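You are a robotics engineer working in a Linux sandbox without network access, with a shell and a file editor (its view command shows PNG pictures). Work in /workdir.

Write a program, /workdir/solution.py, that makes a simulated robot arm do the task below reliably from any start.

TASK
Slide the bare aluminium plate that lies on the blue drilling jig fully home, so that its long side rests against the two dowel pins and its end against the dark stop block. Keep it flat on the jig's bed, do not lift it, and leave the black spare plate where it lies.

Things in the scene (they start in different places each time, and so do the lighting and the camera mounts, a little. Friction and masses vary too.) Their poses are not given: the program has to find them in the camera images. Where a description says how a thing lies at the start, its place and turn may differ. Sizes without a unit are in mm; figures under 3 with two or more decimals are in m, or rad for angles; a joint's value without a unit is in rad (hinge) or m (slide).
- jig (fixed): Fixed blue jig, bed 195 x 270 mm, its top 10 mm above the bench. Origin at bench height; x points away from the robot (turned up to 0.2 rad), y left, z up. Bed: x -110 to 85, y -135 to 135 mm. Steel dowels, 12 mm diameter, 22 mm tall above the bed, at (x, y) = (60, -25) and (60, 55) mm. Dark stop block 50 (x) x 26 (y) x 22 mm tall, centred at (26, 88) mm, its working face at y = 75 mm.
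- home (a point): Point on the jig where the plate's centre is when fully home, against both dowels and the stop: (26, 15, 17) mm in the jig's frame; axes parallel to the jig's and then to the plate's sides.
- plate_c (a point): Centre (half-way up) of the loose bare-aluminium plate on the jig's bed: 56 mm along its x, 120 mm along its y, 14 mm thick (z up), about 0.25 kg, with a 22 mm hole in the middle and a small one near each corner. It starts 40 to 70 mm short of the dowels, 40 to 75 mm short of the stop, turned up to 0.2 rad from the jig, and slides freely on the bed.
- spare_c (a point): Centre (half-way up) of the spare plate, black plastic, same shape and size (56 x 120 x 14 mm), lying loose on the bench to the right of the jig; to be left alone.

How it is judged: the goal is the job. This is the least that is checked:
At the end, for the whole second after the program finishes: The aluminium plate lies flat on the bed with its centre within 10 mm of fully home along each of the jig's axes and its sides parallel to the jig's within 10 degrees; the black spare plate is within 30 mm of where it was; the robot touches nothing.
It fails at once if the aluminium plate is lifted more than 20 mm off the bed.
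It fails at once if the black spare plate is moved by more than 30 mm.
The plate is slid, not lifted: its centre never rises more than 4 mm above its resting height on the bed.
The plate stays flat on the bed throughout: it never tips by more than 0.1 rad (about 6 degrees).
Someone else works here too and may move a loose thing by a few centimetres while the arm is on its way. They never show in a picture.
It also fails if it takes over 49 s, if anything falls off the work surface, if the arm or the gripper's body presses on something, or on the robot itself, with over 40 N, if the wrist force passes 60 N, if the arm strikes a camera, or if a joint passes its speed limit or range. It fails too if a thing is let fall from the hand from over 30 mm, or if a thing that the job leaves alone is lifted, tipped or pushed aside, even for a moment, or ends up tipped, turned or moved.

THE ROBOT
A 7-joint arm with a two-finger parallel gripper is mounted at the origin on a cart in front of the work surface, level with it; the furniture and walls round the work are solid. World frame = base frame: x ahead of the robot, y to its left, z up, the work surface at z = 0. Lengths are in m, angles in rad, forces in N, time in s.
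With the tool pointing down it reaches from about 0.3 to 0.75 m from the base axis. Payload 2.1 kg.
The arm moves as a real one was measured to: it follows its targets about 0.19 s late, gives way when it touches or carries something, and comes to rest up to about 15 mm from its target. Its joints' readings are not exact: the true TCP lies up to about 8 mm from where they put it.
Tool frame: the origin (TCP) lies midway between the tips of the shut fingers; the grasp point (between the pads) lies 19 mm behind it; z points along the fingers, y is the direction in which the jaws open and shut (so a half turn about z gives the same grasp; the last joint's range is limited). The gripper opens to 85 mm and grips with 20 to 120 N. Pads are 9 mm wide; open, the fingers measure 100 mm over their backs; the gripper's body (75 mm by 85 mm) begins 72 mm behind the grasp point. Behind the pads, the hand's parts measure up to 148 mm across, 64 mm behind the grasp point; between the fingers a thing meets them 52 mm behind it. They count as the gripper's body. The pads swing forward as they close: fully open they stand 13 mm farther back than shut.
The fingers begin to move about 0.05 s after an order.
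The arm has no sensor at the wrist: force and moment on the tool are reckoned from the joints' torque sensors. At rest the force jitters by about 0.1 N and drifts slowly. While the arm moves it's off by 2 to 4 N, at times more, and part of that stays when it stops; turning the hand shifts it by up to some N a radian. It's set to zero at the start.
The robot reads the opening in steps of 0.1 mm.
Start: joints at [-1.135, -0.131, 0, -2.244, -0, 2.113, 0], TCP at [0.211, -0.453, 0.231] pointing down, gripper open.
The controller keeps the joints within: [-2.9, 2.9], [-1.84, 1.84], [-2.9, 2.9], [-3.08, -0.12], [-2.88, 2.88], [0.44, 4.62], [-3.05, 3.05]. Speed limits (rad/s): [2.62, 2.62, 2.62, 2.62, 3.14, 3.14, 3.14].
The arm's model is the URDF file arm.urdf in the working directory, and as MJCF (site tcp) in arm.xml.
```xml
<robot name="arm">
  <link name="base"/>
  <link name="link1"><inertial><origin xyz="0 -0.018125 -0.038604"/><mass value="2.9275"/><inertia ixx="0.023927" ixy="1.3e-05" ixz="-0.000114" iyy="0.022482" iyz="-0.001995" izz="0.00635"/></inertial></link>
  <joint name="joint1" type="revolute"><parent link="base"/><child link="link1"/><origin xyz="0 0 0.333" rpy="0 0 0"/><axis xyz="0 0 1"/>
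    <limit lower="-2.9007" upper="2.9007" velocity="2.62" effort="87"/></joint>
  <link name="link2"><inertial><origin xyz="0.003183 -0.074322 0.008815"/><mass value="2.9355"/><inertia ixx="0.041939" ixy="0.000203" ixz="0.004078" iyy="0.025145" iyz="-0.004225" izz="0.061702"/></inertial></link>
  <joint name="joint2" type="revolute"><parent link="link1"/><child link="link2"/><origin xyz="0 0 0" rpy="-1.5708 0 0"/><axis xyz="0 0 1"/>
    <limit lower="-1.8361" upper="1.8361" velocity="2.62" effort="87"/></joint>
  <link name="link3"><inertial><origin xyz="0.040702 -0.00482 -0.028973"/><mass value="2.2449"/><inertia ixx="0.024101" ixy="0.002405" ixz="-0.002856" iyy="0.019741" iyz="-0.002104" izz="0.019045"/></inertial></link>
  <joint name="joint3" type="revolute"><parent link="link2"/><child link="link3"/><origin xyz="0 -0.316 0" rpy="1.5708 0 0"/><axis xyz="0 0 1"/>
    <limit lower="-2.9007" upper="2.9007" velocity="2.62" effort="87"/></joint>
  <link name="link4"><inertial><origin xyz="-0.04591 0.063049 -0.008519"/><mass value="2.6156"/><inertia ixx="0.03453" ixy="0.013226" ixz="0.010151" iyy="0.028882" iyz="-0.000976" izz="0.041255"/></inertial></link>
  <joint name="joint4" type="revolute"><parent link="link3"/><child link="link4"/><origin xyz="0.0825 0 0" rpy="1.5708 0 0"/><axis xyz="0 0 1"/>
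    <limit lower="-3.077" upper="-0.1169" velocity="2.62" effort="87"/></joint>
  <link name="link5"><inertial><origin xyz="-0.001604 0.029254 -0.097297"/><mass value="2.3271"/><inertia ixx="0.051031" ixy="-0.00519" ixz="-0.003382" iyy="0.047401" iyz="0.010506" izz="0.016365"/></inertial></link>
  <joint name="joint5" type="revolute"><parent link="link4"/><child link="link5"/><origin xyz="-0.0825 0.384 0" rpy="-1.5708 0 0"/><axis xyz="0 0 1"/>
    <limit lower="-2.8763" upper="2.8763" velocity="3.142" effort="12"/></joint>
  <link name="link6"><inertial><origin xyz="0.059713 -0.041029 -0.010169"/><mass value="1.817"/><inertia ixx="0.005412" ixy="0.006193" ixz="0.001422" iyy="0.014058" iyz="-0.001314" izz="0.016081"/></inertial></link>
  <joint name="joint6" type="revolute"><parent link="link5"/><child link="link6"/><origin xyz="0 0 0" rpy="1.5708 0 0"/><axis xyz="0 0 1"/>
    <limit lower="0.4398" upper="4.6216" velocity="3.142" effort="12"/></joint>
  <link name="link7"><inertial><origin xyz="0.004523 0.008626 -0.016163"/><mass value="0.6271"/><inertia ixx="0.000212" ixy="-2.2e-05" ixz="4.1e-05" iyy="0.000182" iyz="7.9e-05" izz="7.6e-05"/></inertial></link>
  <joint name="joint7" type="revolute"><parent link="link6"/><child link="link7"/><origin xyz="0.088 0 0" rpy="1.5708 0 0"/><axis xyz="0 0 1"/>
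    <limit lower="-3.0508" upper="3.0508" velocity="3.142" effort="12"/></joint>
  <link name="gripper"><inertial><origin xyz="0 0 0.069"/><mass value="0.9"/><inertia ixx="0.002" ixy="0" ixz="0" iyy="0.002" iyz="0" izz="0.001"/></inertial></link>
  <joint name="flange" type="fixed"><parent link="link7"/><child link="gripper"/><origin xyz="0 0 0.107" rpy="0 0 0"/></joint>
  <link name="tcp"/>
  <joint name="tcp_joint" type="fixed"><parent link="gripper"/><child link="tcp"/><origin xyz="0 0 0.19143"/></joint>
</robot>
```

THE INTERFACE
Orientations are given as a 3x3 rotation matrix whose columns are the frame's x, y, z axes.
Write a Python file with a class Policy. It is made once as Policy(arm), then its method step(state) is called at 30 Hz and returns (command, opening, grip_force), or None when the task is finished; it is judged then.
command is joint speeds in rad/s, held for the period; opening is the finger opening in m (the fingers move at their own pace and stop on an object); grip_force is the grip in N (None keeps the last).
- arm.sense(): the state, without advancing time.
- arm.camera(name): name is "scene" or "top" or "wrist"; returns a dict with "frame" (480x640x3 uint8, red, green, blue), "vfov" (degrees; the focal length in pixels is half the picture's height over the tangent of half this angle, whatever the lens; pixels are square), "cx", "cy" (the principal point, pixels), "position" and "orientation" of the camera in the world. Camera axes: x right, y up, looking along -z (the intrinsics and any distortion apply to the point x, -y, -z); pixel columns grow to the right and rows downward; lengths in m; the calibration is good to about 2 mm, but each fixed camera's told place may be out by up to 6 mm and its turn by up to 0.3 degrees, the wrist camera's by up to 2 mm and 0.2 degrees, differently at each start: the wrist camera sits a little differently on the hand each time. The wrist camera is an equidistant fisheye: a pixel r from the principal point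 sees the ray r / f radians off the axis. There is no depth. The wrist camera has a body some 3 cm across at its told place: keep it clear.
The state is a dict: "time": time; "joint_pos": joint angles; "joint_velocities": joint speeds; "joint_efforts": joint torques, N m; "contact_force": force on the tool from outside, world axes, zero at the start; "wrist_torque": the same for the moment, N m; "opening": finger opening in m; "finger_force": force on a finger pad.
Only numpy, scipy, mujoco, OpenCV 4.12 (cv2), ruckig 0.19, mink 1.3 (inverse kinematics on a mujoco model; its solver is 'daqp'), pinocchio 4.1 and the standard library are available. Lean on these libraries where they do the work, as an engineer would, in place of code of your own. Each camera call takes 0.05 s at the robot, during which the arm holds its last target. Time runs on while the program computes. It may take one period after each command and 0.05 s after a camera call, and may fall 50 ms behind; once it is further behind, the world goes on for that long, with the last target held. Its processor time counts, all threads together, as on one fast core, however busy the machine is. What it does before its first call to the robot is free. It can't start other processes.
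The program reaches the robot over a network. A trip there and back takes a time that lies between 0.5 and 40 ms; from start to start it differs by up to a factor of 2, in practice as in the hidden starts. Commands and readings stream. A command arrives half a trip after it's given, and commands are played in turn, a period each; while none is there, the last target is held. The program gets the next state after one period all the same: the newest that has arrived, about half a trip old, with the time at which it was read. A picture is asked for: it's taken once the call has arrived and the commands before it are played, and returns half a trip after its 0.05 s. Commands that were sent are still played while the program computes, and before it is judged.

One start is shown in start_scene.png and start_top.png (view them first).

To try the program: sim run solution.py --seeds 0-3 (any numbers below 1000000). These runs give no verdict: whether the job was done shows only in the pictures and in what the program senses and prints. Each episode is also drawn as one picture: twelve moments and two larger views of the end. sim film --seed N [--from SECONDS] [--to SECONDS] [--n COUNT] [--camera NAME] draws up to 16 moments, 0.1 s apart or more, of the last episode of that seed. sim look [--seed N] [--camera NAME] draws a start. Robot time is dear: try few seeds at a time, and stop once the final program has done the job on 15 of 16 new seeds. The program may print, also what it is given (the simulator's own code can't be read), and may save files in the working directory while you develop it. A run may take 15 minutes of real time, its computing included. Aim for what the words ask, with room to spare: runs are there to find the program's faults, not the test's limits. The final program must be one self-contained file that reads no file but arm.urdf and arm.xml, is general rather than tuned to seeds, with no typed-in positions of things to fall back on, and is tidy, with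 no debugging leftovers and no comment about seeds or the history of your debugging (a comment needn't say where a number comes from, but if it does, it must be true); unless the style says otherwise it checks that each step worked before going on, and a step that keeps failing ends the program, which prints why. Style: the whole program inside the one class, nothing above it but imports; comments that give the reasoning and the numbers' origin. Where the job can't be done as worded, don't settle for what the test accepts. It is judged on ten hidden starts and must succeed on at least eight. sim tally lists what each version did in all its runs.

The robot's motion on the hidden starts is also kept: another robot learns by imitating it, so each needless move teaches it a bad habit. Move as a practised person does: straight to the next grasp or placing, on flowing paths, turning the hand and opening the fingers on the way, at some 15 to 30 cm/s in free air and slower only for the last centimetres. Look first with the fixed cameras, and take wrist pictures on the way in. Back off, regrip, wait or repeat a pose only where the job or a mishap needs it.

```bash
cd /workdir; ls -la; cat arm.xml; sim --help
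```

View /workdir/start_scene.png

View /workdir/start_top.png

```text
total 868
drwxr-xr-x  3 agent agent   4096 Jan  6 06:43 .
drwxr-xr-x 23 root  root    4096 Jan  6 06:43 ..
-rw-r--r--  1 agent agent   3549 Jan  1  1970 arm.urdf
-rw-r--r--  1 agent agent   2519 Jan  1  1970 arm.xml
drwxr-xr-x  2 agent agent   4096 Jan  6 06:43 pics
-rw-r--r--  1 agent agent 452463 Jan  1  1970 start_scene.png
-rw-r--r--  1 agent agent 410846 Jan  1  1970 start_top.png
<mujoco model="arm">
  <compiler angle="radian" eulerseq="XYZ"/>
  <worldbody>
    <body name="link1" pos="0 0 0.333" euler="0 0 0">
      <joint name="joint1" axis="0 0 1" range="-2.9007 2.9007" armature="0.175"/>
      <inertial pos="0 -0.018125 -0.038604" mass="2.9275" fullinertia="0.023927 0.022482 0.00635 1.3e-05 -0.000114 -0.001995"/>
      <body name="link2" pos="0 0 0" euler="-1.5708 0 0">
        <joint name="joint2" axis="0 0 1" range="-1.8361 1.8361" armature="0.14"/>
        <inertial pos="0.003183 -0.074322 0.008815" mass="2.9355" fullinertia="0.041939 0.025145 0.061702 0.000203 0.004078 -0.004225"/>
        <body name="link3" pos="0 -0.316 0" euler="1.5708 0 0">
          <joint name="joint3" axis="0 0 1" range="-2.9007 2.9007" armature="0.111"/>
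          <inertial pos="0.040702 -0.00482 -0.028973" mass="2.2449" fullinertia="0.024101 0.019741 0.019045 0.002405 -0.002856 -0.002104"/>
          <body name="link4" pos="0.0825 0 0" euler="1.5708 0 0">
            <joint name="joint4" axis="0 0 1" range="-3.077 -0.1169" armature="0.136"/>
            <inertial pos="-0.04591 0.063049 -0.008519" mass="2.6156" fullinertia="0.03453 0.028882 0.041255 0.013226 0.010151 -0.000976"/>
            <body name="link5" pos="-0.0825 0.384 0" euler="-1.5708 0 0">
              <joint name="joint5" axis="0 0 1" range="-2.8763 2.8763" armature="0.0451"/>
              <inertial pos="-0.001604 0.029254 -0.097297" mass="2.3271" fullinertia="0.051031 0.047401 0.016365 -0.00519 -0.003382 0.010506"/>
              <body name="link6" pos="0 0 0" euler="1.5708 0 0">
                <joint name="joint6" axis="0 0 1" range="0.4398 4.6216" armature="0.0313"/>
                <inertial pos="0.059713 -0.041029 -0.010169" mass="1.817" fullinertia="0.005412 0.014058 0.016081 0.006193 0.001422 -0.001314"/>
                <body name="link7" pos="0.088 0 0" euler="1.5708 0 0">
                  <joint name="joint7" axis="0 0 1" range="-3.0508 3.0508" armature="0.0281"/>
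                  <inertial pos="0.004523 0.008626 -0.016163" mass="0.6271" fullinertia="0.000212 0.000182 7.6e-05 -2.2e-05 4.1e-05 7.9e-05"/>
                  <body name="gripper" pos="0 0 0.107" euler="0 0 0">
                    <inertial pos="0 0 0.069" mass="0.9" diaginertia="0.002 0.002 0.001"/>
                    <site name="tcp" pos="0 0 0.19143"/>
                  </body>
                </body>
              </body>
            </body>
          </body>
        </body>
      </body>
    </body>
  </worldbody>
</mujoco>usage: sim [-h] {run,look,film,tally} ...

positional arguments:
  {run,look,film,tally}

options:
  -h, --help            show this help message and exit
```

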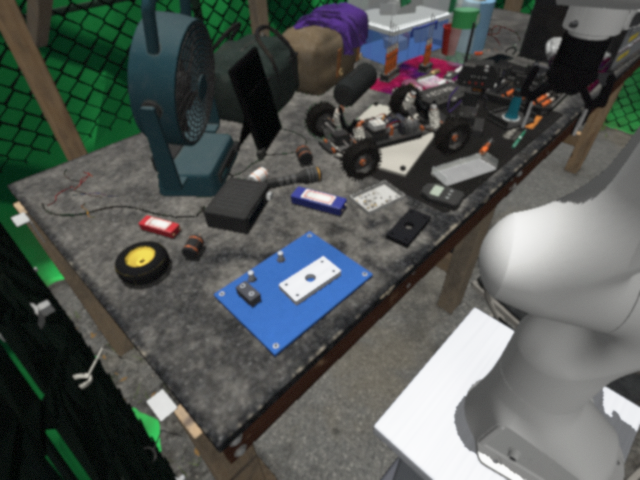

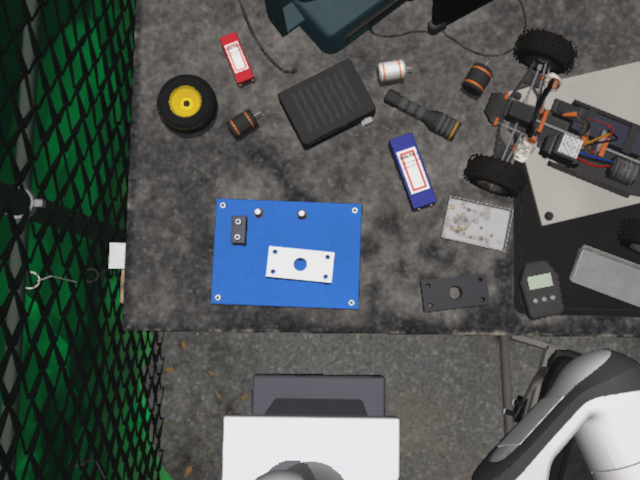

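```bash
cd /workdir; sim run --help; sim look --help; sim film --help; sim tally; ls pics; nproc; python -c "import mujoco,cv2,ruckig,mink;print(mujoco.__version__)"
```

```text
usage: sim run [-h] [--seeds SEEDS] [--film] program

positional arguments:
  program

options:
  -h, --help     show this help message and exit
  --seeds SEEDS
  --film
usage: sim look [-h] [--seed SEED] [--camera CAMERA]

options:
  -h, --help       show this help message and exit
  --seed SEED
  --camera CAMERA
usage: sim film [-h] [--seed SEED] [--from START] [--to STOP] [--n N]
                [--camera CAMERA]

options:
  -h, --help       show this help message and exit
  --seed SEED
  --from START
  --to STOP
  --n N
  --camera CAMERA
no runs yet
4
3.10.0
```

```bash
cd /workdir; mkdir -p data; cat > probe.py <<'E'
import numpy as np, cv2, pickle, time
class Policy:
    def __init__(s, arm):
        s.arm=arm
    def step(s, st):
        d={n:s.arm.camera(n) for n in ("top","scene","wrist")}
        d['st']=st
        print(st); print({n:{k:v for k,v in d[n].items() if k!='frame'} for n in ("top","scene","wrist")})
        pickle.dump(d,open('data/p%d.pkl'%int(time.time()*1000),'wb'))
        return None
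E
sim run probe.py --seeds 0-5; ls data pics; sim look --seed 1 --camera wrist
```

```text
seed 0: ran (1.45 s)
  peaks (forces smoothed over 0.04 s; joint_speed as a share of its limit): {'wrist_N': 0.04, 'joint_speed': 0.0}
  printed:
    {'time': 0.0, 'joint_pos': array([-1.13501102e+00, -1.31871346e-01,  1.90956516e-04, -2.24281405e+00,
           -2.05151788e-07,  2.11282802e+00,  2.06320210e-05]), 'joint_velocities': array([-0.00330809, -0.00180274, -0.00278326, -0.00028538,  0.0014438 ,
            0.00549845,  0.00110097]), 'joint_efforts': array([-2.39579544e-02, -2.62802445e+01, -1.42138465e-01,  2.29185952e+01,
            6.86083713e-01,  2.30560792e+00, -6.14845962e-02]), 'contact_force': array([0., 0., 0.]), 'wrist_torque': array([-0.00270518, -0.00174981, -0.00406902]), 'finger_force': 0.0, 'opening': 0.085426}
    {'top': {'vfov': 35.54885385233237, 'cx': 336.02816053058865, 'cy': 236.0843611892659, 'position': array([ 0.34927858, -0.02858023,  1.35448501]), 'orientation': array([[ 0.00267285,  0.99595227, -0.08984398],
           [-0.99999498,  0.00281494,  0.00145485],
           [ 0.00170187,  0.08983964,  0.99595479]])}, 'scene': {'vfov': 61.70729111931485, 'cx': 319.7404673489565, 'cy': 242.15094250149923, 'position': array([0.0147194 , 0.37709384, 0.61105985]), 'orientation': array([[-0.73491165,  0.45249456, -0.50512725],
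           [-0.6778662 , -0.51217398,  0.5274232 ],
           [-0.0200569 ,  0.73001814,  0.6831334 ]])}, 'wrist': {'vfov': 65.70646984690485, 'cx': 318.878676995084, 'cy': 240.81913202237592, 'position': array([ 0.17663114, -0.38215586,  0.40437058]), 'orientation': array([[ 9.06743984e-01, -4.05346901e-01, -1.16229241e-01],
           [ 4.21681564e-01,  8.71571784e-01,  2.50094551e-01],
           [-7.29241544e-05, -2.75783458e-01,  9.61219787e-01]])}}
seed 1: ran (1.45 s)
  peaks (forces smoothed over 0.04 s; joint_speed as a share of its limit): {'wrist_N': 0.04, 'joint_speed': 0.0}
  printed:
    {'time': 0.0, 'joint_pos': array([-1.13499769e+00, -1.31859122e-01,  1.72355577e-04, -2.24282733e+00,
            3.56265161e-06,  2.11286329e+00, -5.73138635e-06]), 'joint_velocities': array([-0.00281544, -0.00055157,  0.00364437,  0.00262914,  0.0018667 ,
            0.00294119,  0.00206617]), 'joint_efforts': array([-2.33414690e-02, -2.62756573e+01, -1.39933213e-01,  2.29240558e+01,
            6.90169966e-01,  2.30736974e+00, -6.15564200e-02]), 'contact_force': array([0., 0., 0.]), 'wrist_torque': array([ 0.00401535, -0.00918692,  0.00271805]), 'finger_force': 0.0, 'opening': 0.085426}
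    {'top': {'vfov': 35.54885385233237, 'cx': 336.02816053058865, 'cy': 236.0843611892659, 'position': array([ 0.34905481, -0.03927082,  1.35000126]), 'orientation': array([[-0.01928108,  0.99767955, -0.06529738],
           [-0.99980005, -0.01889339,  0.00654957],
           [ 0.00530068,  0.06541061,  0.99784435]])}, 'scene': {'vfov': 61.70729111931485, 'cx': 319.7404673489565, 'cy': 242.15094250149923, 'position': array([0.0308905 , 0.39547868, 0.61372899]), 'orientation': array([[-0.6934357 ,  0.48914921, -0.52903684],
           [-0.72050269, -0.47561839,  0.50464148],
           [-0.00477467,  0.73110889,  0.68224409]])}, 'wrist': {'vfov': 65.70646984690485, 'cx': 318.878676995084, 'cy': 240.81913202237592, 'position': array([ 0.17663302, -0.38215507,  0.40437464]), 'orientation': array([[ 9.06743984e-01, -4.05346901e-01, -1.16229241e-01],
           [ 4.21681564e-01,  8.71571784e-01,  2.50094551e-01],
           [-7.29241544e-05, -2.75783458e-01,  9.61219787e-01]])}}
seed 2: ran (1.45 s)
  peaks (forces smoothed over 0.04 s; joint_speed as a share of its limit): {'wrist_N': 0.04, 'joint_speed': 0.0}
  printed:
    {'time': 0.0, 'joint_pos': array([-1.13497973e+00, -1.31858665e-01,  1.80933999e-04, -2.24281529e+00,
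           -1.09487042e-05,  2.11287400e+00,  3.15755075e-06]), 'joint_velocities': array([ 0.00216105,  0.00079262,  0.00202586, -0.00274149,  0.00145081,
            0.00122217,  0.00102476]), 'joint_efforts': array([-2.40407100e-02, -2.62798679e+01, -1.46789201e-01,  2.29185451e+01,
            6.87340436e-01,  2.30591925e+00, -6.64464182e-02]), 'contact_force': array([0., 0., 0.]), 'wrist_torque': array([ 0.00101125,  0.00527576, -0.00287338]), 'finger_force': 0.0, 'opening': 0.085426}
    {'top': {'vfov': 35.54885385233237, 'cx': 336.02816053058865, 'cy': 236.0843611892659, 'position': array([ 0.33532674, -0.04679539,  1.37887023]), 'orientation': array([[-0.02936232,  0.99578505, -0.08689065],
           [-0.99955409, -0.0297229 , -0.0028587 ],
           [-0.00542929,  0.08676796,  0.99621375]])}, 'scene': {'vfov': 61.70729111931485, 'cx': 319.7404673489565, 'cy': 242.15094250149923, 'position': array([0.01005444, 0.37679387, 0.61965201]), 'orientation': array([[-7.05865805e-01,  4.86285619e-01, -5.15053164e-01],
           [-7.08345513e-01, -4.84258639e-01,  5.13556429e-01],
           [ 3.16162056e-04,  7.27337520e-01,  6.86279850e-01]])}, 'wrist': {'vfov': 65.70646984690485, 'cx': 318.878676995084, 'cy': 240.81913202237592, 'position': array([ 0.17663366, -0.3821587 ,  0.40437783]), 'orientation': array([[ 9.06743984e-01, -4.05346901e-01, -1.16229241e-01],
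           [ 4.21681564e-01,  8.71571784e-01,  2.50094551e-01],
           [-7.29241544e-05, -2.75783458e-01,  9.61219787e-01]])}}
seed 3: ran (1.45 s)
  peaks (forces smoothed over 0.04 s; joint_speed as a share of its limit): {'wrist_N': 0.04, 'joint_speed': 0.0}
  printed:
    {'time': 0.0, 'joint_pos': array([-1.13499267e+00, -1.31861065e-01,  1.67612146e-04, -2.24281681e+00,
            2.15141002e-05,  2.11285627e+00,  7.36338190e-06]), 'joint_velocities': array([ 0.00040247,  0.00145753, -0.00065797, -0.00195708, -0.0001814 ,
           -0.00166595,  0.00058541]), 'joint_efforts': array([-1.93834688e-02, -2.62779090e+01, -1.44394255e-01,  2.29143558e+01,
            6.87221176e-01,  2.30858180e+00, -6.05990440e-02]), 'contact_force': array([0., 0., 0.]), 'wrist_torque': array([-0.00267239, -0.0037151 , -0.00568103]), 'finger_force': 0.0, 'opening': 0.085426}
    {'top': {'vfov': 35.54885385233237, 'cx': 336.02816053058865, 'cy': 236.0843611892659, 'position': array([ 0.35057705, -0.04722151,  1.37378713]), 'orientation': array([[-0.01249452,  0.99725469, -0.07298605],
           [-0.99991588, -0.01271529, -0.0025609 ],
           [-0.00348191,  0.07294792,  0.99732967]])}, 'scene': {'vfov': 61.70729111931485, 'cx': 319.7404673489565, 'cy': 242.15094250149923, 'position': array([0.01960742, 0.38847001, 0.62391602]), 'orientation': array([[-0.68670386,  0.50748659, -0.5204759 ],
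           [-0.72672994, -0.46216294,  0.50820174],
           [ 0.0173609 ,  0.72722952,  0.68617478]])}, 'wrist': {'vfov': 65.70646984690485, 'cx': 318.878676995084, 'cy': 240.81913202237592, 'position': array([ 0.17663198, -0.38215748,  0.40437334]), 'orientation': array([[ 9.06743984e-01, -4.05346901e-01, -1.16229241e-01],
           [ 4.21681564e-01,  8.71571784e-01,  2.50094551e-01],
           [-7.29241544e-05, -2.75783458e-01,  9.61219787e-01]])}}
seed 4: ran (1.45 s)
  peaks (forces smoothed over 0.04 s; joint_speed as a share of its limit): {'wrist_N': 0.04, 'joint_speed': 0.0}
  printed:
    {'time': 0.0, 'joint_pos': array([-1.13499454e+00, -1.31858560e-01,  1.77167593e-04, -2.24280612e+00,
            6.34493948e-06,  2.11285536e+00, -2.15806966e-05]), 'joint_velocities': array([-0.00091316, -0.00190354, -0.00153979,  0.00050917,  0.00111071,
           -0.00029094,  0.00057668]), 'joint_efforts': array([-2.23945003e-02, -2.62835803e+01, -1.46070581e-01,  2.29193864e+01,
            6.85134385e-01,  2.31195826e+00, -6.75576757e-02]), 'contact_force': array([0., 0., 0.]), 'wrist_torque': array([ 0.01055205, -0.00757892,  0.01133169]), 'finger_force': 0.0, 'opening': 0.085426}
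    {'top': {'vfov': 35.54885385233237, 'cx': 336.02816053058865, 'cy': 236.0843611892659, 'position': array([ 0.35124489, -0.0410641 ,  1.346599  ]), 'orientation': array([[-0.03286911,  0.99522873, -0.09186614],
           [-0.99944363, -0.03220883,  0.00866117],
           [ 0.00566094,  0.09209972,  0.9957337 ]])}, 'scene': {'vfov': 61.70729111931485, 'cx': 319.7404673489565, 'cy': 242.15094250149923, 'position': array([0.02609558, 0.39927965, 0.63538393]), 'orientation': array([[-0.71041947,  0.48926792, -0.50588643],
           [-0.70375212, -0.4876429 ,  0.51665981],
           [ 0.00609314,  0.72306383,  0.69075434]])}, 'wrist': {'vfov': 65.70646984690485, 'cx': 318.878676995084, 'cy': 240.81913202237592, 'position': array([ 0.17663356, -0.38215313,  0.404375  ]), 'orientation': array([[ 9.06743984e-01, -4.05346901e-01, -1.16229241e-01],
           [ 4.21681564e-01,  8.71571784e-01,  2.50094551e-01],
           [-7.29241544e-05, -2.75783458e-01,  9.61219787e-01]])}}
seed 5: ran (1.45 s)
  peaks (forces smoothed over 0.04 s; joint_speed as a share of its limit): {'wrist_N': 0.04, 'joint_speed': 0.0}
  printed:
    {'time': 0.0, 'joint_pos': array([-1.13499166e+00, -1.31872703e-01,  1.73699441e-04, -2.24283715e+00,
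            8.87869297e-06,  2.11283860e+00, -2.56204603e-05]), 'joint_velocities': array([-0.00159154, -0.00339385,  0.00103137, -0.0003379 ,  0.00130361,
           -0.00386516, -0.00137662]), 'joint_efforts': array([-2.04811753e-02, -2.62846945e+01, -1.41866305e-01,  2.29122444e+01,
            6.84306607e-01,  2.30478002e+00, -5.96126142e-02]), 'contact_force': array([0., 0., 0.]), 'wrist_torque': array([-0.00089177,  0.00238698,  0.00382636]), 'finger_force': 0.0, 'opening': 0.085426}
    {'top': {'vfov': 35.54885385233237, 'cx': 336.02816053058865, 'cy': 236.0843611892659, 'position': array([ 0.32566401, -0.04087957,  1.3766072 ]), 'orientation': array([[-0.01983355,  0.99500717, -0.0978129 ],
           [-0.99980126, -0.01954076,  0.00395049],
           [ 0.00201943,  0.09787182,  0.99519698]])}, 'scene': {'vfov': 61.70729111931485, 'cx': 319.7404673489565, 'cy': 242.15094250149923, 'position': array([0.02162215, 0.40475362, 0.61232682]), 'orientation': array([[-0.69695762,  0.4642571 , -0.54654864],
           [-0.71705749, -0.4605988 ,  0.52314176],
           [-0.00886737,  0.75651443,  0.65391688]])}, 'wrist': {'vfov': 65.70646984690485, 'cx': 318.878676995084, 'cy': 240.81913202237592, 'position': array([ 0.17663243, -0.38215953,  0.40437534]), 'orientation': array([[ 9.06743984e-01, -4.05346901e-01, -1.16229241e-01],
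           [ 4.21681564e-01,  8.71571784e-01,  2.50094551e-01],
           [-7.29241544e-05, -2.75783458e-01,  9.61219787e-01]])}}
6 run
data:
p1799217877888.pkl
p1799217878185.pkl
p1799217878249.pkl
p1799217878280.pkl
p1799217887314.pkl
p1799217887323.pkl

pics:
picture: /workdir/pics/look_1.png
```

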